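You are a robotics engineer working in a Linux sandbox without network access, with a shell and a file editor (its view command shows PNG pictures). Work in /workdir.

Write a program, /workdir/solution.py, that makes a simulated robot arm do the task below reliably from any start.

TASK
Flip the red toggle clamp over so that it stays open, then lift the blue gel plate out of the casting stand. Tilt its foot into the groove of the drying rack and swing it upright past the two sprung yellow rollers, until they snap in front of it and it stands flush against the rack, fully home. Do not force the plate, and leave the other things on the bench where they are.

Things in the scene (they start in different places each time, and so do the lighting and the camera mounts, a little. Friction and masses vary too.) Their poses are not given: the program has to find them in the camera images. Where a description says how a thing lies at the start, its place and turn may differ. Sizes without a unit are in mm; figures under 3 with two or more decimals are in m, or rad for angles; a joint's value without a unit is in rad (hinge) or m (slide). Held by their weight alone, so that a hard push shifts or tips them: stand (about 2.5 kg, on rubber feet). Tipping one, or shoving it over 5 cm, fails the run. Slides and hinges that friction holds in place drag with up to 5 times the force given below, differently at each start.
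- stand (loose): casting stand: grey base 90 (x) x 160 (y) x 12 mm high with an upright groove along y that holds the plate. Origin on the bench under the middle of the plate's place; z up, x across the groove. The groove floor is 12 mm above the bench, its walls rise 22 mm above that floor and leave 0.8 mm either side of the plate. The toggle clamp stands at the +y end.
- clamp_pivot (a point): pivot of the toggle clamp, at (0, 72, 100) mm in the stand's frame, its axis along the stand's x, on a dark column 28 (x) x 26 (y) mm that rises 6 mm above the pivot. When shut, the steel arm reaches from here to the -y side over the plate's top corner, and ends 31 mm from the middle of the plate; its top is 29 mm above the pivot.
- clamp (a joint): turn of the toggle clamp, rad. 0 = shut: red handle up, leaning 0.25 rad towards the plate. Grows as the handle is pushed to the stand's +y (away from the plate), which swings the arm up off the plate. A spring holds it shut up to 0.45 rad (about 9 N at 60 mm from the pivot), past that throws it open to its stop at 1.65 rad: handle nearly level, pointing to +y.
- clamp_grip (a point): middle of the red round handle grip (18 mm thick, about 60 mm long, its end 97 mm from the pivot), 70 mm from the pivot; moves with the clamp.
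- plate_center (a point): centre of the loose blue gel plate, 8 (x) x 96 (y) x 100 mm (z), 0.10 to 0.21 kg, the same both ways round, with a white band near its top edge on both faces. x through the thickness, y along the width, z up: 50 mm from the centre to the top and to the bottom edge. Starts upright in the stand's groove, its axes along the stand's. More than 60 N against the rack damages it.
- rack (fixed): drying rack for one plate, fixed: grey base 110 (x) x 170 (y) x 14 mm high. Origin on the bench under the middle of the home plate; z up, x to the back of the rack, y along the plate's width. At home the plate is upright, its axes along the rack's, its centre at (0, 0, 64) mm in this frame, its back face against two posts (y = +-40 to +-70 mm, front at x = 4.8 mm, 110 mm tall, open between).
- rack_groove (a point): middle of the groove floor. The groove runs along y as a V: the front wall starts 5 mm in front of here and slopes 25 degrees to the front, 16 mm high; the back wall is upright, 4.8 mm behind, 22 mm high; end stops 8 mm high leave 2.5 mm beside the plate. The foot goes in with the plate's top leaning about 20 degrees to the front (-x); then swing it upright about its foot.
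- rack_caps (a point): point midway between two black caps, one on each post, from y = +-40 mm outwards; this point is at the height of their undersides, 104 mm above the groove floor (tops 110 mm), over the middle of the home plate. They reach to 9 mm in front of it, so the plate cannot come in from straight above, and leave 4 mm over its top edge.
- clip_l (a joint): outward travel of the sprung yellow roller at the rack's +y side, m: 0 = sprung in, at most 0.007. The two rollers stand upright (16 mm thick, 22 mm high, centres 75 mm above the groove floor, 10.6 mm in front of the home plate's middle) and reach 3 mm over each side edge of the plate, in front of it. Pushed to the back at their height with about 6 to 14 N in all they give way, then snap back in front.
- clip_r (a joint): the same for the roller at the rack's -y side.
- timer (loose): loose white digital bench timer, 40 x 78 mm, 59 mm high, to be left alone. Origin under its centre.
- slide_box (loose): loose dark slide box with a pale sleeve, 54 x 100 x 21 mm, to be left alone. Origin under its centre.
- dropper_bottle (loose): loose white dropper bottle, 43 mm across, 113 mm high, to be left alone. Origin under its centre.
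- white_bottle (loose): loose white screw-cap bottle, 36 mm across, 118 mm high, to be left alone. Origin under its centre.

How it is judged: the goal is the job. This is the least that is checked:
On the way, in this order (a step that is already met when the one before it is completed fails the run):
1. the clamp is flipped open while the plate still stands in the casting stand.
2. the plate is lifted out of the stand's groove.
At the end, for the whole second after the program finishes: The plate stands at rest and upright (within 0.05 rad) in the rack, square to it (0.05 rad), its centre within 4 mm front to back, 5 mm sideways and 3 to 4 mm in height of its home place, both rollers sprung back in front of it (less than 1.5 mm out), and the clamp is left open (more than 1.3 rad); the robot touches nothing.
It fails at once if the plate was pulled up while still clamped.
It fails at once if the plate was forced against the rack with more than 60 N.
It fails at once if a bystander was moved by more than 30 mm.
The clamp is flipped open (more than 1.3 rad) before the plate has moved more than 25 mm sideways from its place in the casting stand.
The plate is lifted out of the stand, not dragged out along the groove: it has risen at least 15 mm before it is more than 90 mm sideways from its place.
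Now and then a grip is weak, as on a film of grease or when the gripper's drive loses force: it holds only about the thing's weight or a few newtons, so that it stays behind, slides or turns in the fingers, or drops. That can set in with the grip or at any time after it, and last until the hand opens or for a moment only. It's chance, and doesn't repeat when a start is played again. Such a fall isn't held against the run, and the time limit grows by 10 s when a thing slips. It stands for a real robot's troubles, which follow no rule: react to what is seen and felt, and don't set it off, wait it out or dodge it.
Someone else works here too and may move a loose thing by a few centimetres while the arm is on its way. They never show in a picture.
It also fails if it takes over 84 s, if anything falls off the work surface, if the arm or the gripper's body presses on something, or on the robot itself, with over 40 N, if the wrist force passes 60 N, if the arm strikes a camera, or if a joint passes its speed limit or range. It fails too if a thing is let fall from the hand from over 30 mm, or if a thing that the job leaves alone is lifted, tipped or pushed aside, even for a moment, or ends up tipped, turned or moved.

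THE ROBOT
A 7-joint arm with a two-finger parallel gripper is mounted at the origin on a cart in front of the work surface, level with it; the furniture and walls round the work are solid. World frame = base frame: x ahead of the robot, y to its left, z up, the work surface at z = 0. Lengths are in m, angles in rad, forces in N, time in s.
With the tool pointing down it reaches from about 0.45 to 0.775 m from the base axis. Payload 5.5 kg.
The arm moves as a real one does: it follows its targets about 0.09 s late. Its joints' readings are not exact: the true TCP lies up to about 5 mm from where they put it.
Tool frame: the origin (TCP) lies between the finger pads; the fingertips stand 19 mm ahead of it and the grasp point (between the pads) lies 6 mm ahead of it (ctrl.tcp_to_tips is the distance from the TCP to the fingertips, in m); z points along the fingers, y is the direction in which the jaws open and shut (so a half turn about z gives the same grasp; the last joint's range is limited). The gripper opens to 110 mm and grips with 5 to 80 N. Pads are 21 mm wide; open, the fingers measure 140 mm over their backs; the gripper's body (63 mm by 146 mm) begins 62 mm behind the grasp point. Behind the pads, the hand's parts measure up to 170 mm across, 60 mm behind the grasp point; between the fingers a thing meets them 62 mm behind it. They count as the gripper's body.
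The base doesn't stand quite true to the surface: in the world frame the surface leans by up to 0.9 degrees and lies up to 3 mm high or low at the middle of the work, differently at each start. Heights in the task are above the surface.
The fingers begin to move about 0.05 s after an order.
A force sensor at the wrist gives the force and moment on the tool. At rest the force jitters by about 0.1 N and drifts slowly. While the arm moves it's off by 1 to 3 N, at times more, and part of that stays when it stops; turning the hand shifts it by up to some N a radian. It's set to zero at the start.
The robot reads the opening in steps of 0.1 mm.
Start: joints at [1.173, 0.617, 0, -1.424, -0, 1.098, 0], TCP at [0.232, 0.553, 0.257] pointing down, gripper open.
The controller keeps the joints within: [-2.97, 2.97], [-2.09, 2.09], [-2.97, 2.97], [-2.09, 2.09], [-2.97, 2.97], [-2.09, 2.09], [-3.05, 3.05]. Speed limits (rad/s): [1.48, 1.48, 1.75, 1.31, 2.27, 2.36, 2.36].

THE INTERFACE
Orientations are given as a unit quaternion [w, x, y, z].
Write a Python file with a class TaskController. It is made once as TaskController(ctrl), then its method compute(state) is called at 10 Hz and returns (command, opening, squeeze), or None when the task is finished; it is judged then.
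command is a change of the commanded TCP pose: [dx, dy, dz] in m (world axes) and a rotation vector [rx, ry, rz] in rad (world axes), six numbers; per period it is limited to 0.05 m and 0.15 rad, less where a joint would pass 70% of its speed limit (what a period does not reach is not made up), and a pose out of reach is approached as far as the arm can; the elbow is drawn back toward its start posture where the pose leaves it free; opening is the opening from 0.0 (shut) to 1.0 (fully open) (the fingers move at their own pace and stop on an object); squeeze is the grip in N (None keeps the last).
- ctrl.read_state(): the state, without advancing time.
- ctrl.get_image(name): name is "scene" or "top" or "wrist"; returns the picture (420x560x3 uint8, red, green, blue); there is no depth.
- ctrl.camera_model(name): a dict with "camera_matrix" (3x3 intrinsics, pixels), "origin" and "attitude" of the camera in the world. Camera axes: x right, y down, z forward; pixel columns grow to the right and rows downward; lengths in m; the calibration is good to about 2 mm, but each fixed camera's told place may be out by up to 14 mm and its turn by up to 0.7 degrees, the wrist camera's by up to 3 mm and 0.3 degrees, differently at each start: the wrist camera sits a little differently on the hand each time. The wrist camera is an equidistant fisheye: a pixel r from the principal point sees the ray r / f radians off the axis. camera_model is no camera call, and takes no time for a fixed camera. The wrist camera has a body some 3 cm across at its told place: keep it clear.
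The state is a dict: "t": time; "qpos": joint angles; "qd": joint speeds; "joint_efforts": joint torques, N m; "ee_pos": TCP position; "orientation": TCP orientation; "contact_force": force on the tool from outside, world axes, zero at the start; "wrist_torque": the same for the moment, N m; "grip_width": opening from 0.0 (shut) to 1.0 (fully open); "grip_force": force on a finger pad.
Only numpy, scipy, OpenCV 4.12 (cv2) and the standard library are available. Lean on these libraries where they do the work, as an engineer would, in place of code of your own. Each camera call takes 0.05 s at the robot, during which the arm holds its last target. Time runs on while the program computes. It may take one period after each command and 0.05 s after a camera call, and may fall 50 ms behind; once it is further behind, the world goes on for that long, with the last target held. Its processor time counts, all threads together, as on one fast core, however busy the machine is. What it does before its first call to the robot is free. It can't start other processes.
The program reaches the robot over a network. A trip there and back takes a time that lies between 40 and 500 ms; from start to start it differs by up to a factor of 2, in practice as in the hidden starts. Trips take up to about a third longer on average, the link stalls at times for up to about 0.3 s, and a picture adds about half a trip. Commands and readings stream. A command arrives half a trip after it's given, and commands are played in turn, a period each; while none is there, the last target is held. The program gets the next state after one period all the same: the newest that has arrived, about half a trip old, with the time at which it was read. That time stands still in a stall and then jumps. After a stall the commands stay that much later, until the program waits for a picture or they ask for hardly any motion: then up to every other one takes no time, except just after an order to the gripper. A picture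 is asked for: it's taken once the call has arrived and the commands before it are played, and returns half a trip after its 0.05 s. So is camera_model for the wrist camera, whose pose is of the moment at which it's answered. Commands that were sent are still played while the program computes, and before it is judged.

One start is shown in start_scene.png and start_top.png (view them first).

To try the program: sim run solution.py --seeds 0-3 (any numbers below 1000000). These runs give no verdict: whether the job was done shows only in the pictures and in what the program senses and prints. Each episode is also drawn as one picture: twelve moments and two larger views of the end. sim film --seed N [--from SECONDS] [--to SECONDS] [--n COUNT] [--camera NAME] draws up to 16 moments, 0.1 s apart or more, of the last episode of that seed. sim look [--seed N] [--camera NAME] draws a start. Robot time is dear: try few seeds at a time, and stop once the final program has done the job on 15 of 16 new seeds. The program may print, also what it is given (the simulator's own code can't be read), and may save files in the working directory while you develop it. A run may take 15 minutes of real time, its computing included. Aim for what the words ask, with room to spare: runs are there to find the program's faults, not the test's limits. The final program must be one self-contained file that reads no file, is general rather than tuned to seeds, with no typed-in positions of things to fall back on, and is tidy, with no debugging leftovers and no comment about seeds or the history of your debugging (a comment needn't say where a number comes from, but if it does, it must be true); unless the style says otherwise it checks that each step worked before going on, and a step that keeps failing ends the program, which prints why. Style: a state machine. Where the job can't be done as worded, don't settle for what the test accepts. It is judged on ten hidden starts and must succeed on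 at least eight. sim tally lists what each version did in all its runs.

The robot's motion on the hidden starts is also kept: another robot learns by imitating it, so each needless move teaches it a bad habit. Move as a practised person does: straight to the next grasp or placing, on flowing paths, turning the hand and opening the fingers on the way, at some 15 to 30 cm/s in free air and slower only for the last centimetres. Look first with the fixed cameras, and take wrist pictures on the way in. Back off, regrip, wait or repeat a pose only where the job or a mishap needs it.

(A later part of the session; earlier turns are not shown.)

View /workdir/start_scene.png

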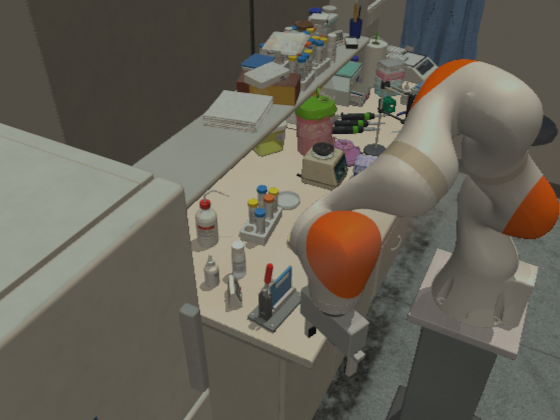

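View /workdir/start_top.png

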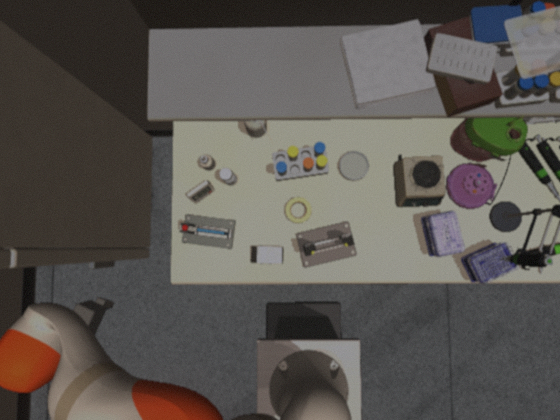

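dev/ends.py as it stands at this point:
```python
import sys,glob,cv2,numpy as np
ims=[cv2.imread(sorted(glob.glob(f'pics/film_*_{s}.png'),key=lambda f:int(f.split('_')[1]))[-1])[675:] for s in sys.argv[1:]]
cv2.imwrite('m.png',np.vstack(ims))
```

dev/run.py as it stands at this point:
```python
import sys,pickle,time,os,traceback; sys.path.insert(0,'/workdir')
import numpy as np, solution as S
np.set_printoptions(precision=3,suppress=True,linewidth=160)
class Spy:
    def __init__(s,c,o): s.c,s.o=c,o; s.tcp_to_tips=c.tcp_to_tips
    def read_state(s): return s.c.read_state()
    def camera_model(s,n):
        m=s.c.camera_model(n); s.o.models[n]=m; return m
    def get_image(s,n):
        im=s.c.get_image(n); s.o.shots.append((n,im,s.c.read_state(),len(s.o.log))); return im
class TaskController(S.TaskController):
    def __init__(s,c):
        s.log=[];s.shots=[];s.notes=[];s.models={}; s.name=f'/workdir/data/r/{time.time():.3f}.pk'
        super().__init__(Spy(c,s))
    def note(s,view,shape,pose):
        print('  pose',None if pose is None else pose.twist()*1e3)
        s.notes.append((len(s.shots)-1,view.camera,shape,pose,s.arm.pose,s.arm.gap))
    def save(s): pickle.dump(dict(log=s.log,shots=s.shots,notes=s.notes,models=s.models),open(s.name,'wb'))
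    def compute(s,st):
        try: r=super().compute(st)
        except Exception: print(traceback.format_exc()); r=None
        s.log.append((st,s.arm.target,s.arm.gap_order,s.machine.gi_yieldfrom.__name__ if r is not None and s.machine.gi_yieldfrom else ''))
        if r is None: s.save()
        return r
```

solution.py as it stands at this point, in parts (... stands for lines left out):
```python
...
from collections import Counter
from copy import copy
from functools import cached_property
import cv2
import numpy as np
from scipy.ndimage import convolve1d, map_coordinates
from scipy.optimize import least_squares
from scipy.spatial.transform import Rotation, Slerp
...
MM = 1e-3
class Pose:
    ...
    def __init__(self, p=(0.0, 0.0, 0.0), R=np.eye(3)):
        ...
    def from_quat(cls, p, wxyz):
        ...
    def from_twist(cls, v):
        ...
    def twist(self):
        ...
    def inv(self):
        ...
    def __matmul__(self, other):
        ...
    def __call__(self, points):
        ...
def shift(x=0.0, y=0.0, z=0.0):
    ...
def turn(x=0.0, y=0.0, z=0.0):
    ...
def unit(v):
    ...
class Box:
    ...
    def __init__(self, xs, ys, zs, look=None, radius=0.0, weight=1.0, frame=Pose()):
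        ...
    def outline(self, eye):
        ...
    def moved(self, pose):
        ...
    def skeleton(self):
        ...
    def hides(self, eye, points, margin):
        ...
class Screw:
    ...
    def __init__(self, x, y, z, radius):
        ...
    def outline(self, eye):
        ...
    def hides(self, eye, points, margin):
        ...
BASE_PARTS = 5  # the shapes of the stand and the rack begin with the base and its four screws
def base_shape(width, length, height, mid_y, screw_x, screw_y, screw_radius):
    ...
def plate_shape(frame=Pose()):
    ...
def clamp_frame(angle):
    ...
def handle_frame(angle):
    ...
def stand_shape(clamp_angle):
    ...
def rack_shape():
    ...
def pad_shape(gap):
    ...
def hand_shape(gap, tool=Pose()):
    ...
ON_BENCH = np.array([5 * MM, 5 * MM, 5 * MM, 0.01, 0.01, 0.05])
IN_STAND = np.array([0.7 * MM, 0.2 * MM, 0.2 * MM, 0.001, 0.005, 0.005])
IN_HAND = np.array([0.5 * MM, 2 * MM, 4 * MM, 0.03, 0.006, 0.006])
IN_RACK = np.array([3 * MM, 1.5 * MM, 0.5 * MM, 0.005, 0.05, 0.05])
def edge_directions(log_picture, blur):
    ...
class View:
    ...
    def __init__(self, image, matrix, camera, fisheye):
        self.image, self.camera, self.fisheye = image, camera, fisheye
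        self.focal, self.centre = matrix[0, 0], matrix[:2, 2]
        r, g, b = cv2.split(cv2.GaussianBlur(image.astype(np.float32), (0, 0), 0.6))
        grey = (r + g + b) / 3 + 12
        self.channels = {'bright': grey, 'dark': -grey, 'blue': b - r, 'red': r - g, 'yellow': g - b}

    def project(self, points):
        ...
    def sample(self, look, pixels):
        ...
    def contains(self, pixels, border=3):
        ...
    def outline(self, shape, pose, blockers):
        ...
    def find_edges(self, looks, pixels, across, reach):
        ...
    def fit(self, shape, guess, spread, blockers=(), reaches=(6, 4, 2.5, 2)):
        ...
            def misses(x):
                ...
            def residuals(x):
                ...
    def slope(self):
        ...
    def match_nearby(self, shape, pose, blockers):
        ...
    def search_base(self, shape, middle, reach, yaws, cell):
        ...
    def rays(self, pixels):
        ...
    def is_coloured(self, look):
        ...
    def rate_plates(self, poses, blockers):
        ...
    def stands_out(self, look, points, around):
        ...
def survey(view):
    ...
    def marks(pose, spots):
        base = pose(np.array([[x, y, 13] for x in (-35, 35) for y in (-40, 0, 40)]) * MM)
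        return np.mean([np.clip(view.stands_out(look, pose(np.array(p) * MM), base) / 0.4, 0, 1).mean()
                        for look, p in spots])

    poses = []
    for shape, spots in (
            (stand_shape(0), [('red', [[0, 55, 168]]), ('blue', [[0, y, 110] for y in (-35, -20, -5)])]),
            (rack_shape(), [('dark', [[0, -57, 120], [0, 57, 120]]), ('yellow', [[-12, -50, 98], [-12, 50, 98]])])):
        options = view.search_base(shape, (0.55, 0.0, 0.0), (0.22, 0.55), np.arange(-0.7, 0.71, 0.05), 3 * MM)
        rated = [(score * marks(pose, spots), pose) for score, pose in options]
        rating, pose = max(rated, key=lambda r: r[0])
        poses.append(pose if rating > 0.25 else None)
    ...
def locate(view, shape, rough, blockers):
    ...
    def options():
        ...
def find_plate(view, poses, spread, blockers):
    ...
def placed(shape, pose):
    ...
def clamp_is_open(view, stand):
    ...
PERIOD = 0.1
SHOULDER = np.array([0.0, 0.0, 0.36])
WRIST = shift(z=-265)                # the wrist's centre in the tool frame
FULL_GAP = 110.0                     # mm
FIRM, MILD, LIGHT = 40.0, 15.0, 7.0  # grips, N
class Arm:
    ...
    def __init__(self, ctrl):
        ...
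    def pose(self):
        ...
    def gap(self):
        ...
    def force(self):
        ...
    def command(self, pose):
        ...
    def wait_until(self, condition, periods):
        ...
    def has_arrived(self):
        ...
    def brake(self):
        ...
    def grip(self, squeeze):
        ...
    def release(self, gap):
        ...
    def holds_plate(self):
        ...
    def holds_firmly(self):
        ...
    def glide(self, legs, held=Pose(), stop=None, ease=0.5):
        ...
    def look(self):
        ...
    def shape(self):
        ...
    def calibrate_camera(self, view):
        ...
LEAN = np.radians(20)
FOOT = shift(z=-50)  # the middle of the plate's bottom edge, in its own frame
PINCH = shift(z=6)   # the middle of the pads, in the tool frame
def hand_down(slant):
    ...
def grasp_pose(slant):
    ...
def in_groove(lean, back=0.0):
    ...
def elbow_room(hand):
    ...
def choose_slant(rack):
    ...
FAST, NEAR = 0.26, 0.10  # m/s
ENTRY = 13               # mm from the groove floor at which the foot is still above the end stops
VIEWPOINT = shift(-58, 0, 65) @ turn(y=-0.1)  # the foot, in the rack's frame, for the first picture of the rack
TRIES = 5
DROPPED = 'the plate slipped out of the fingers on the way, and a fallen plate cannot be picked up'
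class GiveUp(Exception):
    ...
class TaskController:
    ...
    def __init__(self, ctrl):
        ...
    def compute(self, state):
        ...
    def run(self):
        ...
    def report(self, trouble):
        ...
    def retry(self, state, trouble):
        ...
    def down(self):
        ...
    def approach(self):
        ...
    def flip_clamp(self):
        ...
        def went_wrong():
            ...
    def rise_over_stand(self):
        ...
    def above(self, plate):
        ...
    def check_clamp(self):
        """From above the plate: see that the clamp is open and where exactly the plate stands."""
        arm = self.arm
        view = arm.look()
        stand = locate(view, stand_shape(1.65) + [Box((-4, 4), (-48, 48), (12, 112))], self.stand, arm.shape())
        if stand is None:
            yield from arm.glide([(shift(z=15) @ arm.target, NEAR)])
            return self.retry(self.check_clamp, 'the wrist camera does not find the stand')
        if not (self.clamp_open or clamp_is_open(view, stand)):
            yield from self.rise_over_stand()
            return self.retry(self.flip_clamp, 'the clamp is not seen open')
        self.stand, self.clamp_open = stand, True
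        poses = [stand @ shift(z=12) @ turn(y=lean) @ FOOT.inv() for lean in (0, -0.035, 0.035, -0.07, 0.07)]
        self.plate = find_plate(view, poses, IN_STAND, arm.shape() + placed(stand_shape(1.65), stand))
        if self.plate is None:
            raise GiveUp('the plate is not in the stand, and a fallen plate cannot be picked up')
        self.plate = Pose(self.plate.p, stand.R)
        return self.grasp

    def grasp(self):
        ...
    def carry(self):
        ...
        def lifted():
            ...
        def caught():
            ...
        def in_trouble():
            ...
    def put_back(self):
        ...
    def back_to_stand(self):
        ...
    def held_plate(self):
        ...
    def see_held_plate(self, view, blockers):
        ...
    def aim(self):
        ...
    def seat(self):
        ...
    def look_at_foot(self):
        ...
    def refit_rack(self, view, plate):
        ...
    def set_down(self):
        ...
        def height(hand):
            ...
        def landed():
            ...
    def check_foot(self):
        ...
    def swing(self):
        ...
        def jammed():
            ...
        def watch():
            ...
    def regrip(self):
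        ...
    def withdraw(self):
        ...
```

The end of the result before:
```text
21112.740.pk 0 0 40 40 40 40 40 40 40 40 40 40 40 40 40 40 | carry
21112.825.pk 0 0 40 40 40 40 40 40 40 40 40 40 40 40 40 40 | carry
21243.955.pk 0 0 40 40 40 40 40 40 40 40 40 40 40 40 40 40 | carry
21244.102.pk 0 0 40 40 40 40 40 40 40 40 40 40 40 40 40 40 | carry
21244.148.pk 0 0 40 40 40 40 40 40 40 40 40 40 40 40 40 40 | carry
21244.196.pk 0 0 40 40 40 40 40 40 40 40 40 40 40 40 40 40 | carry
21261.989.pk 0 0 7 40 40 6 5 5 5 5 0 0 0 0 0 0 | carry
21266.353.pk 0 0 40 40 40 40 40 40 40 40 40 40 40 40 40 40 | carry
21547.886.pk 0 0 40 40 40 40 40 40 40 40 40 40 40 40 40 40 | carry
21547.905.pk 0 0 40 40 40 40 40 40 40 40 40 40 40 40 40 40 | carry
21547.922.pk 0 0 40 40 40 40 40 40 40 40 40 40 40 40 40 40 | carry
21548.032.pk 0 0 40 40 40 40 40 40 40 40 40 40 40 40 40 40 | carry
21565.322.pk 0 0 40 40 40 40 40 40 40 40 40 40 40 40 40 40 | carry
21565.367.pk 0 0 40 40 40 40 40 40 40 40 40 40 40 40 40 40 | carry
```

```bash
cd /workdir && sim run solution.py --seeds 108-111 && python3 dev/ends.py 108 109 110 111
```

View /workdir/m.png

```text
seed 108: ran (19.31 s, 0.55 s of it while the program computed)
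  peaks (forces smoothed over 0.04 s; joint_speed as a share of its limit): {'wrist_N': 12.92, 'joint_speed': 0.44}
  printed:
    Done: the plate is home and the clamp is open.
seed 109: ran (19.38 s, 0.59 s of it while the program computed)
  peaks (forces smoothed over 0.04 s; joint_speed as a share of its limit): {'wrist_N': 14.63, 'joint_speed': 0.47}
  printed:
    Done: the plate is home and the clamp is open.
seed 110: ran (9.52 s, 0.53 s of it while the program computed)
  peaks (forces smoothed over 0.04 s; joint_speed as a share of its limit): {'wrist_N': 10.69, 'joint_speed': 0.7}
  printed:
    Stopped: the plate is not in the stand, and a fallen plate cannot be picked up
seed 111: ran (18.97 s, 0.59 s of it while the program computed)
  peaks (forces smoothed over 0.04 s; joint_speed as a share of its limit): {'wrist_N': 12.63, 'joint_speed': 0.37}
  printed:
    Done: the plate is home and the clamp is open.
seed 108 drawn, picture: /workdir/pics/film_59_108.png
seed 109 drawn, picture: /workdir/pics/film_59_109.png
seed 110 drawn, picture: /workdir/pics/film_59_110.png
seed 111 drawn, picture: /workdir/pics/film_59_111.png
4 run
```

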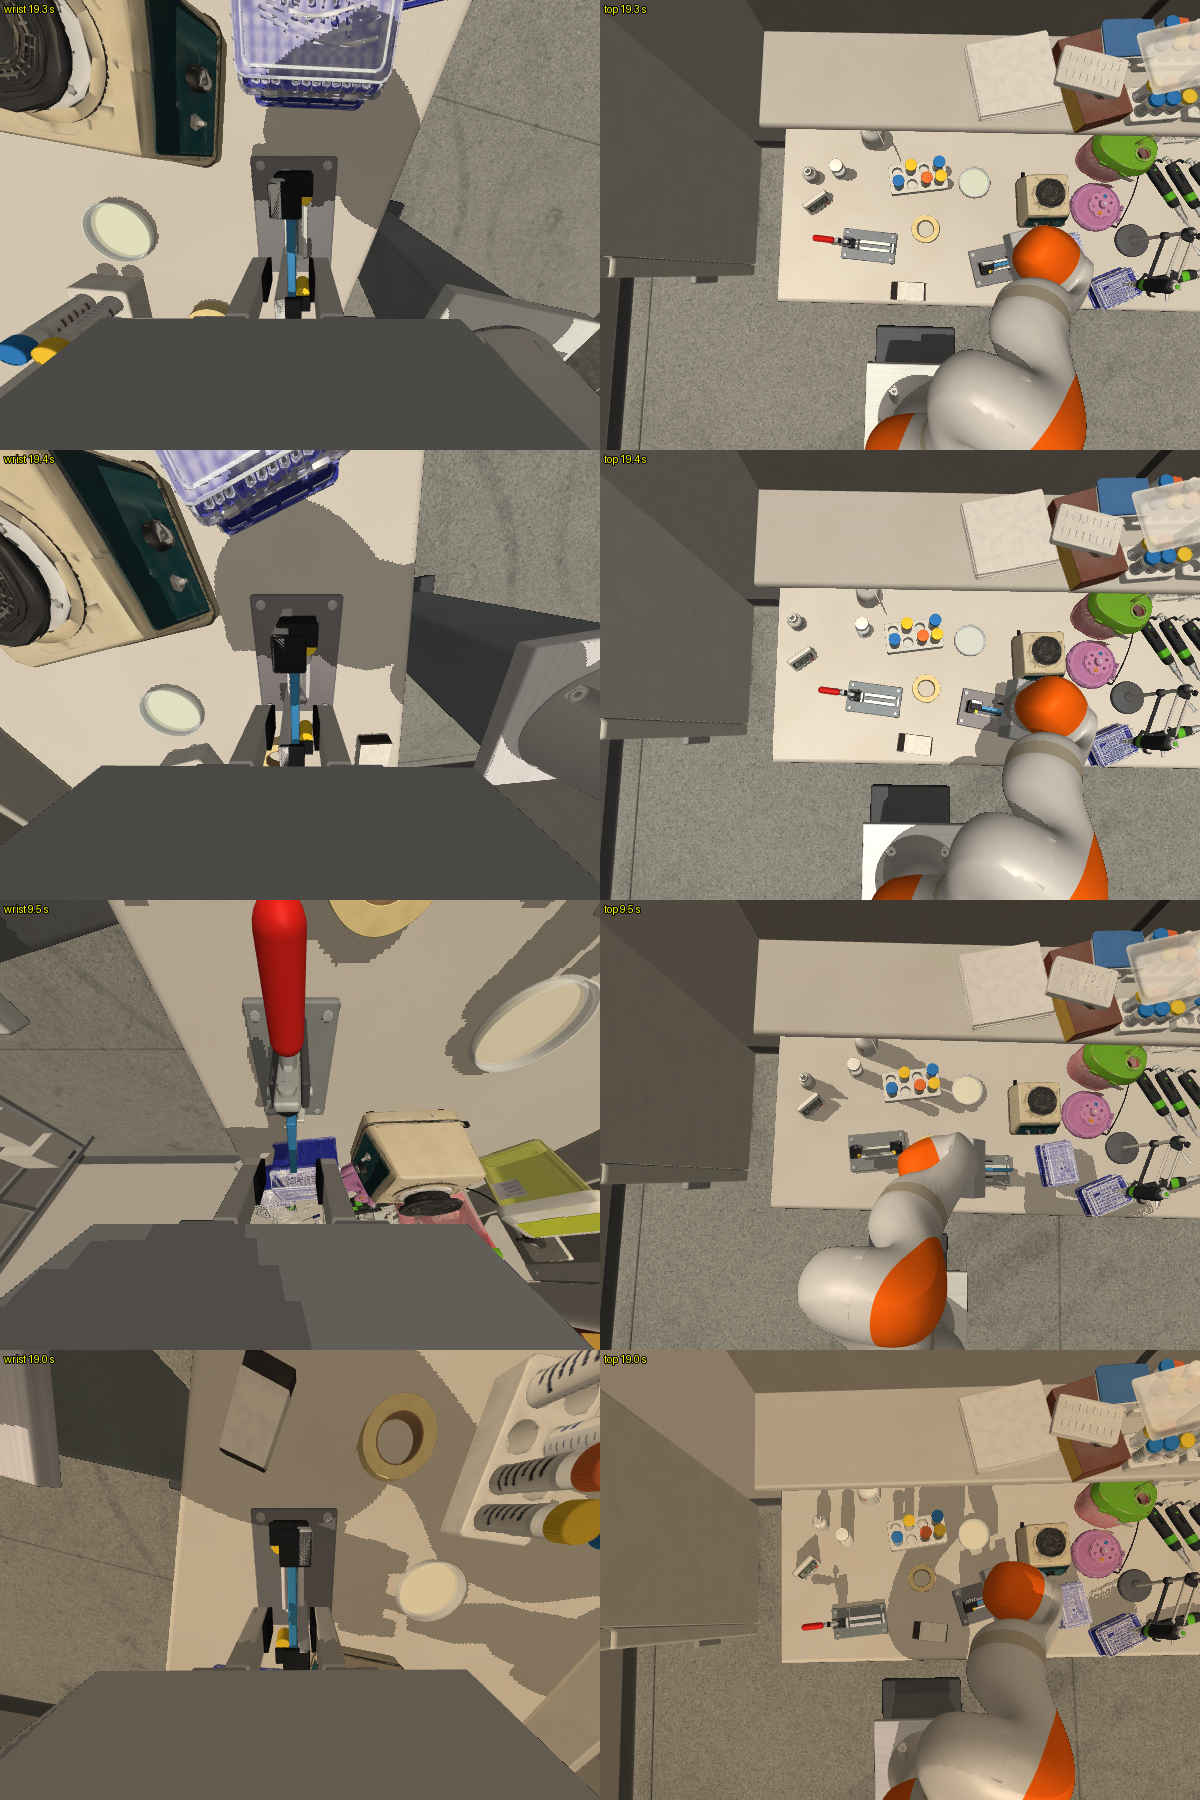

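```bash
cd /workdir && sim run dev/run.py --seeds 110 && ls -t data/r | head -1; sed -n 1,40p dev/show.py
```

```text
seed 110: ran (21.32 s, 0.73 s of it while the program computed)
  peaks (forces smoothed over 0.04 s; joint_speed as a share of its limit): {'wrist_N': 13.28, 'joint_speed': 0.7}
  printed:
    Done: the plate is home and the clamp is open.
seed 110 drawn, picture: /workdir/pics/film_60_110.png
1 run
1799222290.760.pk
import sys,glob,pickle; sys.path.insert(0,'/workdir')
from solution import *
np.set_printoptions(precision=1,suppress=True,linewidth=170)
def load(i): return pickle.load(open(sorted(glob.glob('/workdir/data/r/*.pk'))[i],'rb'))
def draw(v,items,k=1.5,bl=()):
    im=cv2.resize((255*(v.image[...,::-1]/255.)**0.7).astype(np.uint8),None,fx=k,fy=k,interpolation=cv2.INTER_CUBIC)
    for sh,pose in items:
        if pose is None: continue
        p,n,l,w=v.outline(sh,pose,bl)
        for q in v.project(pose(p)): cv2.circle(im,tuple(((q+.5)*k*8-4).astype(int)),6,(0,255,0),-1,cv2.LINE_AA,3)
    return im
def grid(ims,n,f='/workdir/m.png'):
    ims=list(ims)
    while len(ims)%n: ims.append(ims[0]*0)
    cv2.imwrite(f,np.vstack([np.hstack(ims[i:i+n]) for i in range(0,len(ims),n)]))
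def pics(d,k=1.5):
    out=[]
    for i,s in enumerate(d['shots']):
        if s[0]!='wrist': continue
        N=[n for n in d['notes'] if n[0]==i]
        v=View(s[1],d['models']['wrist']['camera_matrix'],N[0][1] if N else Pose(),True)
        out.append(draw(v,[(n[2],n[3]) for n in N],k,hand_shape(N[0][5],N[0][4]) if N else ()))
    return out
def table(d,t0=0,t1=999):
    for st,tg,g,name in d['log']:
        if t0<=st['t']<=t1: print(f"{st['t']:.2f} {name[:6]:6}",st['ee_pos']*1e3,(tg.p-st['ee_pos'])*1e3,st['contact_force'],st['wrist_torque']*100,f"{st['grip_width']*110:.1f} {st['grip_force']:.1f}",np.degrees(st['qpos'][3:]).round())
if __name__=='__main__':
    if sys.argv[1]=='p':
        idx=[int(a) for a in sys.argv[2:]]; k=1.6 if len(idx)==1 else .85
        grid(sum([pics(load(i),k) for i in idx],[]),2 if len(idx)==1 else 4)
    else: table(load(int(sys.argv[2])),*map(float,sys.argv[3:]))
```

```bash
cd /workdir && cat > dev/cc.py <<'E'
import sys,glob,pickle; sys.path.insert(0,'/workdir'); sys.path.insert(0,'/workdir/dev')
from show import *
import solution as S
class C:
    def __init__(s,d): s.d=d
    def read_state(s): return s.d['shots'][0][2]
    def camera_model(s,n): return s.d['models'][n]
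def prep(d):
    arm=Arm(C(d)); m=d['models']['top']
    st,rk=survey(View(d['shots'][0][1],m['camera_matrix'],Pose.from_quat(m['origin'],m['attitude']),False))
    def look(i):
        arm.state=d['shots'][i][2]; return View(d['shots'][i][1],arm.matrix,arm.pose@arm.mount,True)
    v=look(1); arm.calibrate_camera(v)
    st1=locate(v, stand_shape(0) + plate_shape(shift(z=62)), st, arm.shape())
    v=look(2)
    st2=locate(v, stand_shape(1.65) + [Box((-4, 4), (-48, 48), (12, 112))], st1, arm.shape())
    return arm,v,st1,st2,choose_slant(rk)
if __name__=='__main__':
  ims=[]
  for f in sorted(glob.glob('data/r/*.pk')):
    try: d=pickle.load(open(f,'rb')); arm,v,st1,stand,sl=prep(d)
    except Exception as e: print(f,e); continue
    if stand is None: print(f,'no stand'); continue
    bl=arm.shape() + placed(stand_shape(1.65), stand)
    poses = [stand @ shift(z=12) @ turn(y=lean) @ FOOT.inv() for lean in (0, -0.035, 0.035, -0.07, 0.07)]
    starts = sorted({0, v.rate_plates(poses, bl)[0].argmax()})
    fits = [v.fit(plate_shape(), poses[i], IN_STAND, bl) for i in starts]
    r,a=v.rate_plates([p for p,_ in fits],bl)
    print(f[-12:],round(np.degrees(sl)),[round(x[1],2) for x in fits],r,a,len(v.outline(plate_shape(),fits[0][0],bl)[0]),(poses[0].inv()@fits[-1][0]).twist()*1e3,(st1.inv()@stand).twist()*1e3)
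    if sl<-0.2 or f==sorted(glob.glob('data/r/*.pk'))[-1]: ims.append(draw(v,[(plate_shape(),fits[-1][0])],4,bl)[500:1300,900:1300])
  grid(ims[-4:],4)
E
python3 dev/cc.py
```

View /workdir/m.png

```text
20735.681.pk 0 [np.float64(1.0)] [2664] [2912] 60 [ 0.2 -0.   0.   0.  -2.2 -1.6] [-0.   0.6 -0.1 -0.6  1.7 -0.7]
20835.881.pk 35 [np.float64(1.0)] [1118] [1248] 29 [ 0.1  0.  -0.   0.   0.4 -0.6] [ -2.1  -0.8  -0.6 -10.   11.2   0.1]
20836.042.pk -32 [np.float64(1.0)] [2936] [2964] 58 [-0.1 -0.  -0.1 -0.1 -0.6 -0.8] [ 0.4  0.2  0.1  6.2 -9.6  3.1]
20836.068.pk 0 [np.float64(1.0)] [2490] [2744] 60 [ 0.1  0.1 -0.1  0.  -0.3 -1.8] [-0.5  0.4  0.   1.3  0.2 -0.4]
21112.639.pk 0 [np.float64(1.0)] [2455] [2711] 60 [ 0.1  0.  -0.   0.  -1.  -1.7] [-0.5  0.5 -0.   1.3  0.6 -0.3]
21112.720.pk 5 [np.float64(1.0)] [2677] [2891] 51 [ 0.   0.1 -0.1  0.  -0.2 -2.5] [-1.1  0.3  0.5 -1.8  3.   1.5]
21112.740.pk 0 [np.float64(0.9)] [2543] [2851] 60 [-0.   0.1 -0.  -0.   0.9 -0.2] [-0.3  0.3 -0.1 -2.3  0.3 -0.6]
21112.825.pk -7 [np.float64(0.9)] [2732] [2732] 59 [-0.1 -0.1 -0.1 -0.   0.3 -0.6] [-0.5  0.2 -0.2  5.4 -3.4  3.1]
21243.955.pk -7 [np.float64(0.92)] [2733] [2733] 59 [-0.1 -0.1 -0.1 -0.   0.5 -0.4] [-0.5  0.2 -0.2  5.8 -3.5  3. ]
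21244.102.pk -35 [np.float64(0.9)] [2800] [2800] 58 [ 0.1 -0.  -0.  -0.  -0.8  1.6] [  0.5   0.   -0.2   1.3 -10.1  -0.4]
21244.148.pk 35 [np.float64(0.74)] [1080] [1294] 31 [ 0.1  0.  -0.   0.   0.3  0. ] [ -1.7  -0.4  -0.6 -14.3  11.8  -4. ]
21244.196.pk 10 [np.float64(0.88)] [2529] [2761] 49 [ 0.2  0.1 -0.1  0.   1.2 -1.4] [-0.3  0.6  0.1 -3.2  1.3 -0.5]
21261.989.pk 0 [np.float64(1.0)] [2677] [2945] 60 [ 0.2 -0.1  0.   0.  -2.9 -4.1] [-0.6  0.8 -0.4 -3.1  0.7 -1.3]
21266.353.pk -22 [np.float64(0.9)] [2869] [2895] 58 [-0.  -0.  -0.  -0.  -1.3 -0.2] [ 0.5  0.3  0.2  0.5 -6.3  4. ]
21547.886.pk 20 [np.float64(1.0)] [2512] [2666] 40 [ 0.3 -0.1  0.1 -0.   0.6 -0.8] [ -0.5   0.6  -0.7 -12.7   4.4  -2. ]
21547.905.pk -35 [np.float64(1.0)] [2836] [2864] 58 [ 0.  -0.  -0.1 -0.1 -0.3 -0.1] [  0.5  -0.5   0.1   7.2 -12.    1.6]
21547.922.pk 5 [np.float64(0.87)] [2472] [2730] 52 [ 0.1  0.1 -0.  -0.   1.2  1.1] [-0.2  0.4  0.2 -2.3  1.2 -2. ]
21548.032.pk 0 [np.float64(1.0)] [2598] [2812] 60 [ 0.2 -0.  -0.   0.  -2.  -2.9] [-0.7  0.5 -0.1 -2.4  0.4 -1. ]
21565.322.pk 0 [np.float64(1.0)] [2462] [2736] 60 [ 0.2 -0.1  0.1  0.1 -3.7 -3.7] [-0.3  0.5 -1.  -2.9  0.7 -0.2]
21565.367.pk -35 [np.float64(0.9)] [2764] [2764] 58 [ 0.  -0.  -0.  -0.  -0.4  0.7] [ 0.4 -0.3 -0.1 -6.9 -7.1  2.7]
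22290.760.pk 35 [np.float64(0.57), np.float64(0.23)] [1326 1374] [1380 1548] 30 [ -1.1   0.   -0.1   0.  -33.4   0.9] [-0.8  0.8 -0.2 -7.5  9.4 -3. ]
```

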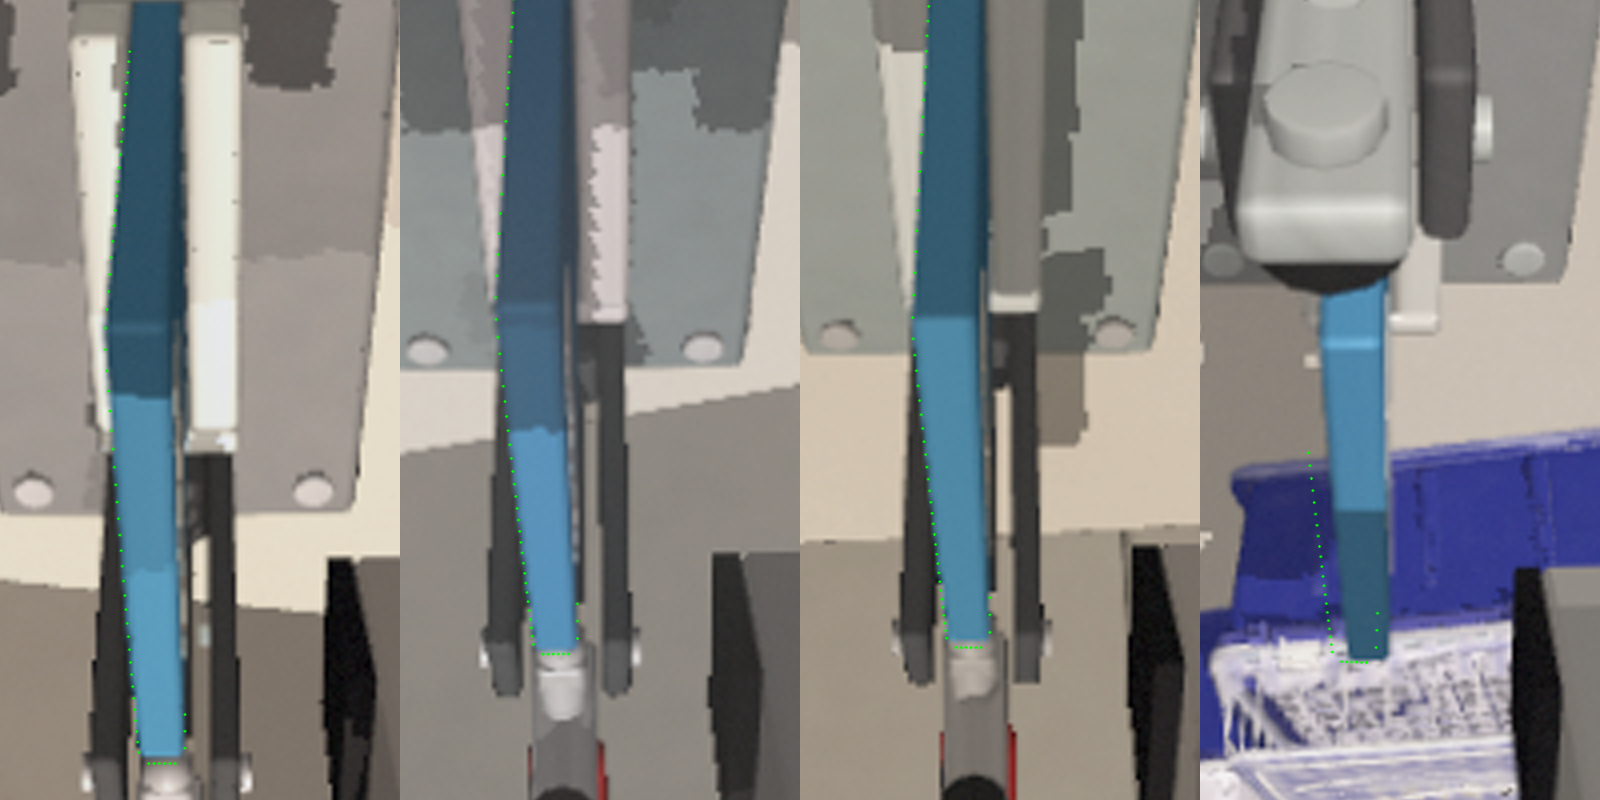

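```bash
cd /workdir && cp solution.py dev/old_sol.py && python3 - <<'E'
s=open('solution.py').read()
s=s.replace("""        self.channels = {'bright': grey, 'dark': -grey, 'blue': b - r, 'red': r - g, 'yellow': g - b}
""","""        blue = np.minimum(b - r, 2.2 * (g - r))  # the plate's greenish blue, not indigo
        self.channels = {'bright': grey, 'dark': -grey, 'blue': blue, 'red': r - g, 'yellow': g - b}
""")
s=s.replace("""        self.plate = find_plate(view, poses, IN_STAND, arm.shape() + placed(stand_shape(1.65), stand))
        if self.plate is None:
            raise GiveUp('the plate is not in the stand, and a fallen plate cannot be picked up')
        self.plate = Pose(self.plate.p, stand.R)
""","""        plate = find_plate(view, poses, IN_STAND, arm.shape() + placed(stand_shape(1.65), stand))
        if plate is None:
            yield from arm.glide([(shift(z=15) @ arm.target, NEAR)])
            return self.retry(self.check_clamp, 'the plate is not seen in the stand')
        self.plate = Pose(plate.p, stand.R)
""")
open('solution.py','w').write(s)
E
cat > dev/cmp.py <<'E'
import sys,glob,pickle; sys.path.insert(0,'/workdir'); sys.path.insert(0,'/workdir/dev')
import numpy as np, solution as N, old_sol as O
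np.set_printoptions(precision=1,suppress=True,linewidth=200)
class C:
    def __init__(s,d): s.d=d
    def read_state(s): return s.d['shots'][0][2]
    def camera_model(s,n): return s.d['models'][n]
def ev(S,d):
    tc=S.TaskController(C(d)); arm=tc.arm; m=d['models']['top']; out=[]
    st,rk=S.survey(S.View(d['shots'][0][1],m['camera_matrix'],S.Pose.from_quat(m['origin'],m['attitude']),False))
    tc.slant=S.choose_slant(rk); tc.rack=rk
    orig=S.find_plate
    def fp(view,poses,spread,bl):
        p=orig(view,poses,spread,bl)
        if p is None: out.append((name,None,0,0)); return p
        r,a=view.rate_plates([p],bl); out.append((name,p,view.fit(S.plate_shape(),p,spread*.01,bl,reaches=(2,))[1],r[0]/a[0])); return p
    S.find_plate=fp
    try:
      for i,s in enumerate(d['shots'][1:]):
        arm.state=s[2]; v=S.View(s[1],arm.matrix,arm.pose@arm.mount,True)
        name=d['log'][min(s[3],len(d['log'])-1)][3] or 'withdraw'
        if i==0: arm.calibrate_camera(v); st=S.locate(v,S.stand_shape(0)+S.plate_shape(S.shift(z=62)),st,arm.shape()); continue
        if i==1:
            name='stand'; st=S.locate(v,S.stand_shape(1.65)+[S.Box((-4,4),(-48,48),(12,112))],st,arm.shape())
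            assert S.clamp_is_open(v,st)
            S.find_plate(v,[st@S.shift(z=12)@S.turn(y=l)@S.FOOT.inv() for l in (0,-.035,.035,-.07,.07)],S.IN_STAND,arm.shape()+S.placed(S.stand_shape(1.65),st))
            tc.held=S.grasp_pose(tc.slant).inv()@S.FOOT
        elif 6<arm.gap<10:
            name='held'; tc.see_held_plate(v,[] if len(out)<2 else S.placed(S.rack_shape(),tc.rack))
            tc.rack=S.locate(v,S.rack_shape(),tc.rack,arm.shape()+S.plate_shape(tc.held_plate)) or tc.rack
        elif i==len(d['shots'])-2:
            name='end'; tc.refit_rack(v,tc.rack@S.in_groove(0)@S.FOOT.inv())
            S.find_plate(v,[tc.rack@S.in_groove(l)@S.turn(z=y)@S.FOOT.inv() for l in np.arange(0,.7,.03) for y in (0,-.06,.06)],S.IN_RACK,arm.shape()+S.placed(S.rack_shape(),tc.rack))
    finally: S.find_plate=orig
    return out
for f in sorted(glob.glob('data/r/*.pk')):
    d=pickle.load(open(f,'rb')); print(f[-12:])
    for a,b in zip(ev(O,d),ev(N,d)):
        print('   ',a[0],f'{a[2]:.2f} {a[3]:.2f} -> {b[2]:.2f} {b[3]:.2f}',None if a[1] is None or b[1] is None else np.r_[(b[1].p-a[1].p)@a[1].R,(O.Pose(a[1].p,a[1].R).inv()@b[1]).twist()[3:]]*1e3)
E
python3 dev/cmp.py; ls dev data; sed -n 1,40p dev/t1.py
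```

```text
20735.681.pk
    stand 1.00 0.91 -> 1.00 0.91 [-0. -0. -0.  0.  0.  0.]
    held 1.00 0.81 -> 1.00 0.81 [ 0.1  0.2  0.5  0.6 -0.2 -0.3]
    end 1.00 0.87 -> 1.00 0.87 [-0.  -0.  -0.  -0.   0.5  0.3]
20835.881.pk
    stand 1.00 0.90 -> 1.00 0.89 [-0.  -0.   0.   0.  -0.1 -0. ]
    held 1.00 0.83 -> 1.00 0.83 [-0.  -0.1 -0.  -0.4 -0.3  0.2]
    end 1.00 0.97 -> 1.00 0.96 [-0.   0.  -0.  -0.   0.3  0.1]
20836.042.pk
    stand 1.00 0.99 -> 1.00 0.99 [ 0.   0.   0.  -0.  -0.   0.1]
    held 1.00 0.80 -> 1.00 0.79 [-0.  -0.1  0.   0.2  0.2  0.2]
    end 1.00 0.94 -> 1.00 0.94 [-0.  -0.  -0.  -0.   0.5  0.1]
20836.068.pk
    stand 1.00 0.91 -> 1.00 0.91 [-0.   0.   0.   0.   0.   0.6]
    held 1.00 0.76 -> 1.00 0.75 [ 0.   0.2  0.3 -0.6 -0.1  0.2]
    end 0.80 0.73 -> 0.79 0.73 [ 0.   0.   0.  -0.  -0.7  0.1]
21112.639.pk
    stand 1.00 0.91 -> 1.00 0.91 [-0.   0.  -0.   0.   0.4  0.5]
    held 1.00 0.76 -> 1.00 0.75 [ 0.   0.2  0.3 -0.3 -0.2 -0. ]
    held 1.00 0.87 -> 1.00 0.87 [ 0.   0.2  0.4 -1.8  0.4  0.1]
    end 1.00 0.94 -> 1.00 0.94 [ 0.   0.   0.  -0.  -0.9  0.6]
21112.720.pk
    stand 1.00 0.93 -> 1.00 0.93 [-0.   0.   0.   0.  -0.   0.1]
    held 1.00 0.80 -> 1.00 0.79 [ 0.   0.1  0.2 -0.2 -0.1  0.2]
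    held 1.00 0.87 -> 1.00 0.86 [ 0.   0.1  0.1 -0.1  0.1  0. ]
    end 1.00 1.00 -> 1.00 1.00 [-0.  -0.  -0.  -0.  -0.   0.1]
21112.740.pk
    stand 0.90 0.89 -> 0.90 0.89 [-0.  0. -0. -0. -0. -0.]
    held 1.00 0.68 -> 1.00 0.68 [ 0.   0.1 -0.   1.2 -0.1 -0.2]
    held 1.00 0.72 -> 1.00 0.71 [ 0.   0.   0.   0.2 -0.2  0. ]
    end 1.00 0.84 -> 1.00 0.84 [ 0.  -0.   0.   0.  -0.2 -0. ]
21112.825.pk
    stand 0.97 1.00 -> 0.97 1.00 [ 0.  -0.  -0.   0.3  0.3  0.5]
    held 1.00 0.83 -> 1.00 0.83 [ 0.  -0.   0.  -0.   0.1 -0.1]
    held 1.00 0.89 -> 1.00 0.89 [-0.  -0.1  0.   0.9  0.   0.2]
    held 1.00 0.88 -> 1.00 0.88 [-0.  -0.1  0.1  1.5 -0.   0.1]
    held 1.00 0.88 -> 1.00 0.88 [-0.  -0.1  0.2  1.5 -0.1  0.2]
    held 1.00 0.88 -> 1.00 0.88 [-0.  -0.1  0.2  1.8 -0.1  0.1]
    held 1.00 0.88 -> 1.00 0.87 [-0.  -0.1  0.2  1.8 -0.2  0.2]
21243.955.pk
    stand 0.97 1.00 -> 0.97 1.00 [ 0.  -0.  -0.   0.2  0.2  0.4]
    held 1.00 0.83 -> 1.00 0.82 [ 0.  -0.   0.  -0.1  0.1 -0.1]
    held 1.00 0.89 -> 1.00 0.89 [-0.  -0.1  0.   1.1  0.   0.2]
    end 1.00 0.93 -> 1.00 0.93 [ 0.  -0.  -0.  -0.   0.1  0.6]
21244.102.pk
    stand 0.90 1.00 -> 0.90 1.00 [ 0.  -0.  -0.  -0.   0.1  0.1]
    held 0.99 0.83 -> 0.99 0.83 [ 0.  -0.   0.  -0.1 -0.   0. ]
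    held 0.99 0.83 -> 0.99 0.83 [ 0.  -0.   0.  -0.1 -0.   0. ]
    held 0.99 0.89 -> 0.99 0.88 [-0.  -0.   0.   0.   0.2  0.1]
    end 1.00 0.95 -> 1.00 0.95 [ 0.  -0.   0.   0.   0.1 -0.2]
21244.148.pk
    stand 0.74 0.83 -> 0.74 0.83 [-0. -0. -0.  0. -0.  0.]
    held 0.99 0.76 -> 0.99 0.76 [ 0.   0.1  0.2 -1.2  0.4  0.3]
    held 0.99 0.86 -> 0.99 0.85 [-0.   0.3  0.3 -4.9  0.   0. ]
    end 0.97 0.95 -> 0.97 0.94 [-0.  -0.  -0.1  0.2  0.1  0.5]
21244.196.pk
    stand 0.88 0.92 -> 0.90 0.91 [ 0.  -0.   0.  -0.  -0.1  0.4]
    held 1.00 0.81 -> 1.00 0.81 [ 0.   0.   0.  -0.1 -0.  -0. ]
    held 1.00 0.87 -> 1.00 0.87 [-0.  0.  0. -0. -0. -0.]
    end 1.00 0.89 -> 1.00 0.89 [-0.  0. -0. -0.  0.  0.]
21261.989.pk
    stand 1.00 0.91 -> 1.00 0.91 [-0.  -0.   0.   0.  -0.   0.4]
    held 1.00 0.74 -> 1.00 0.74 [ 0.   0.   0.1 -0.3  0.1  0.1]
    held 1.00 0.80 -> 1.00 0.80 [-0.   0.1  0.1 -0.4  0.2  0.1]
    end 1.00 0.94 -> 1.00 0.93 [-0.   0.  -0.  -0.  -0.2  0.3]
21266.353.pk
    stand 0.90 0.99 -> 0.90 0.99 [ 0. -0. -0. -0.  0. -0.]
    held 1.00 0.75 -> 1.00 0.75 [-0.  -0.   0.  -0.2  0.1  0.1]
    held 1.00 0.84 -> 1.00 0.84 [ 0.   0.  -0.1 -1.  -0.2 -0.2]
    end 1.00 0.82 -> 1.00 0.82 [-0.  0.  0.  0.  0.  0.]
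21547.886.pk
    stand 1.00 0.94 -> 1.00 0.93 [-0.  -0.   0.  -0.  -0.3 -1. ]
    held 1.00 0.80 -> 1.00 0.80 [-0.   0.   0.   0.1 -0.  -0. ]
    held 1.00 0.88 -> 1.00 0.88 [-0.   0.   0.1 -0.   0.2  0.2]
    end 1.00 0.89 -> 1.00 0.83 [ 0.  -0.   0.  -0.  -0.3  0. ]
21547.905.pk
    stand 1.00 0.99 -> 1.00 0.98 [ 0.  -0.  -0.   0.  -0.4  0.4]
    held 0.99 0.60 -> 0.99 0.60 [ 0.  -0.   0.  -0.2 -0.1  0.1]
    held 0.99 0.79 -> 0.99 0.79 [-0.  -0.1  0.   0.5  0.5  0.7]
    end 1.00 0.91 -> 0.86 0.90 [ 0.  -0.1 -0.  -0.   1.3  0.1]
21547.922.pk
    stand 0.87 0.91 -> 0.88 0.91 [-0.   0.  -0.  -0.  -0.1  0.3]
    held 1.00 0.78 -> 1.00 0.78 [ 0.   0.1  0.2 -0.3 -0.1  0.2]
    held 1.00 0.86 -> 1.00 0.86 [ 0.   0.1  0.2 -0.9  0.1  0.1]
    end 1.00 0.85 -> 1.00 0.85 [ 0.  -0.   0.  -0.  -0.7  0.6]
21548.032.pk
    stand 1.00 0.92 -> 1.00 0.92 [ 0. -0.  0.  0. -0.  0.]
    held 1.00 0.85 -> 1.00 0.85 [0.  0.1 0.4 0.3 0.4 0.6]
    held 1.00 0.90 -> 1.00 0.84 [0.  0.  0.3 0.5 0.2 0.3]
    end 1.00 0.97 -> 1.00 0.97 [-0.  -0.  -0.   0.  -0.1 -0.2]
21565.322.pk
    stand 1.00 0.90 -> 1.00 0.90 [-0.   0.  -0.   0.   0.1  0.5]
    held 1.00 0.65 -> 1.00 0.65 [-0.   0.   0.1  0.2 -0.  -0.2]
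    held 1.00 0.77 -> 1.00 0.77 [-0.   0.1  0.2 -0.5  0.6  0.1]
    end 1.00 0.89 -> 1.00 0.88 [-0.   0.  -0.  -0.  -0.2  0.8]
21565.367.pk
    stand 0.90 1.00 -> 0.90 1.00 [ 0. -0. -0. -0.  0. -0.]
    held 0.99 0.76 -> 0.99 0.76 [ 0. -0.  0. -0.  0. -0.]
    held 0.98 0.85 -> 0.99 0.85 [ 0. -0.  0.  0.  0. -0.]
    end 1.00 0.93 -> 1.00 0.93 [ 0. -0. -0. -0. -0. -0.]
22290.760.pk
    stand 0.60 0.96 -> 1.00 0.90 [-0.4 -0.   0.   0.  -1.1  0.6]
    held 0.92 0.82 -> 0.99 0.81 [-0.   0.   0.  -1.6 -0.3 -0.6]
    held 0.99 0.88 -> 1.00 0.87 [-0.   0.  -0.  -1.5 -0.3 -0.6]
    end 1.00 0.94 -> 1.00 0.94 [-0.   0.   0.  -0.1  0.  -0. ]
data:
f
layouts.txt
p1.pk
p1_a.png
p1_b.png
p1_c.png
p1_d.png
p1_e.png
p1_f.png
p1_g.png
r
s

dev:
bundle.py
cc.py
cmp.py
ends.py
fa.py
fb.py
fc.py
fd.py
fe.py
ff.py
fg.py
gf.py
old_sol.py
p0.py
p1.py
p2.py
run.py
show.py
t1.py
t2.py
t3.py
t4.py
t5.py
t6.py
tri.py
vis.py
with_prints.py
z.py
import sys,glob,pickle,time,os; sys.path.insert(0,'dev')
from vis import *
np.set_printoptions(precision=3,suppress=True)
def draw(v,items,box=None,k=3,bl=()):
    im=cv2.resize((255*(v.image[...,::-1]/255.)**0.7).astype(np.uint8),None,fx=k,fy=k,interpolation=cv2.INTER_CUBIC)
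    for sh,pose in items:
        p,n,l,w=v.visible_outline(sh,pose,bl)
        for q in v.project(pose(p)): cv2.circle(im,tuple(((q+.5)*k*8-4).astype(int)),9,(0,255,0),-1,cv2.LINE_AA,3)
    return im if box is None else im[int(box[1]*k):int(box[3]*k),int(box[0]*k):int(box[2]*k)]
if __name__=='__main__':
  D=[pickle.load(open(f,'rb')) for f in sorted(glob.glob('data/s/*.pk'),key=os.path.getmtime)]
  ims=[]
  L=[(d['top'],d['mt']) for d in D]+[(cv2.imread(f'pics/look_{i}.png')[...,::-1].copy(),D[0]['mt']) for i in range(21,89) if os.path.exists(f'pics/look_{i}.png')]
  for i,(im,m) in enumerate(L):
    t=time.process_time(); v=View(im,m['camera_matrix'],Pose.from_quat(m['origin'],m['attitude']),False)
    a,b=survey(v); t=time.process_time()-t
    print(i,a[1].twist()[[0,1,5]],np.array(a[2]),b[1].twist()[[0,1,5]],np.array(b[2]),round(t,2))
    ims.append(draw(v,[(stand_shape(0)[:1],a[1]),(rack_shape()[:1],b[1])],(160,185,430,285),1))
  while len(ims)%7: ims.append(ims[0]*0)
  cv2.imwrite('m.png',np.vstack([np.hstack(ims[i:i+7]) for i in range(0,len(ims),7)]))
```

```bash
cd /workdir && cat > dev/sv.py <<'E'
import sys,glob,pickle,os,inspect; sys.path.insert(0,'/workdir'); sys.path.insert(0,'/workdir/dev')
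import numpy as np, cv2, solution as N, old_sol as O
D=[pickle.load(open(f,'rb')) for f in sorted(glob.glob('data/s/*.pk'),key=os.path.getmtime)]
L=[(d['top'],d['mt']) for d in D]+[(cv2.imread(f'pics/look_{i}.png')[...,::-1].copy(),D[0]['mt']) for i in range(21,89) if os.path.exists(f'pics/look_{i}.png')]
for S in (O,N):
    exec(inspect.getsource(S.survey).replace('poses.append(pose if rating > 0.25 else None)','poses.append((pose,rating,max([r for r,p in rated if np.linalg.norm(p.p-pose.p)>.04]+[0])))'),S.__dict__)
R=[];ims=[]
for im,m in L:
    r=[]
    for S in (O,N):
        v=S.View(im,m['camera_matrix'],S.Pose.from_quat(m['origin'],m['attitude']),False); r.append(S.survey(v))
    R.append([np.linalg.norm(r[0][k][0].p-r[1][k][0].p) for k in (0,1)]+[r[0][0][1],r[1][0][1],r[1][0][2],r[1][1][1],r[1][1][2]])
R=np.array(R); np.set_printoptions(precision=3,suppress=True); print(len(R)); print(R.min(0),R.max(0),sep='\n'); print((R[:,4]/R[:,3]).max(),(R[:,6]/R[:,5]).max())
E
python3 dev/sv.py
```

```text
80
[0.    0.    0.466 0.466 0.054 0.49  0.128]
[0.    0.    0.701 0.701 0.28  0.729 0.305]
0.45835983438429945 0.5707071794546148
```

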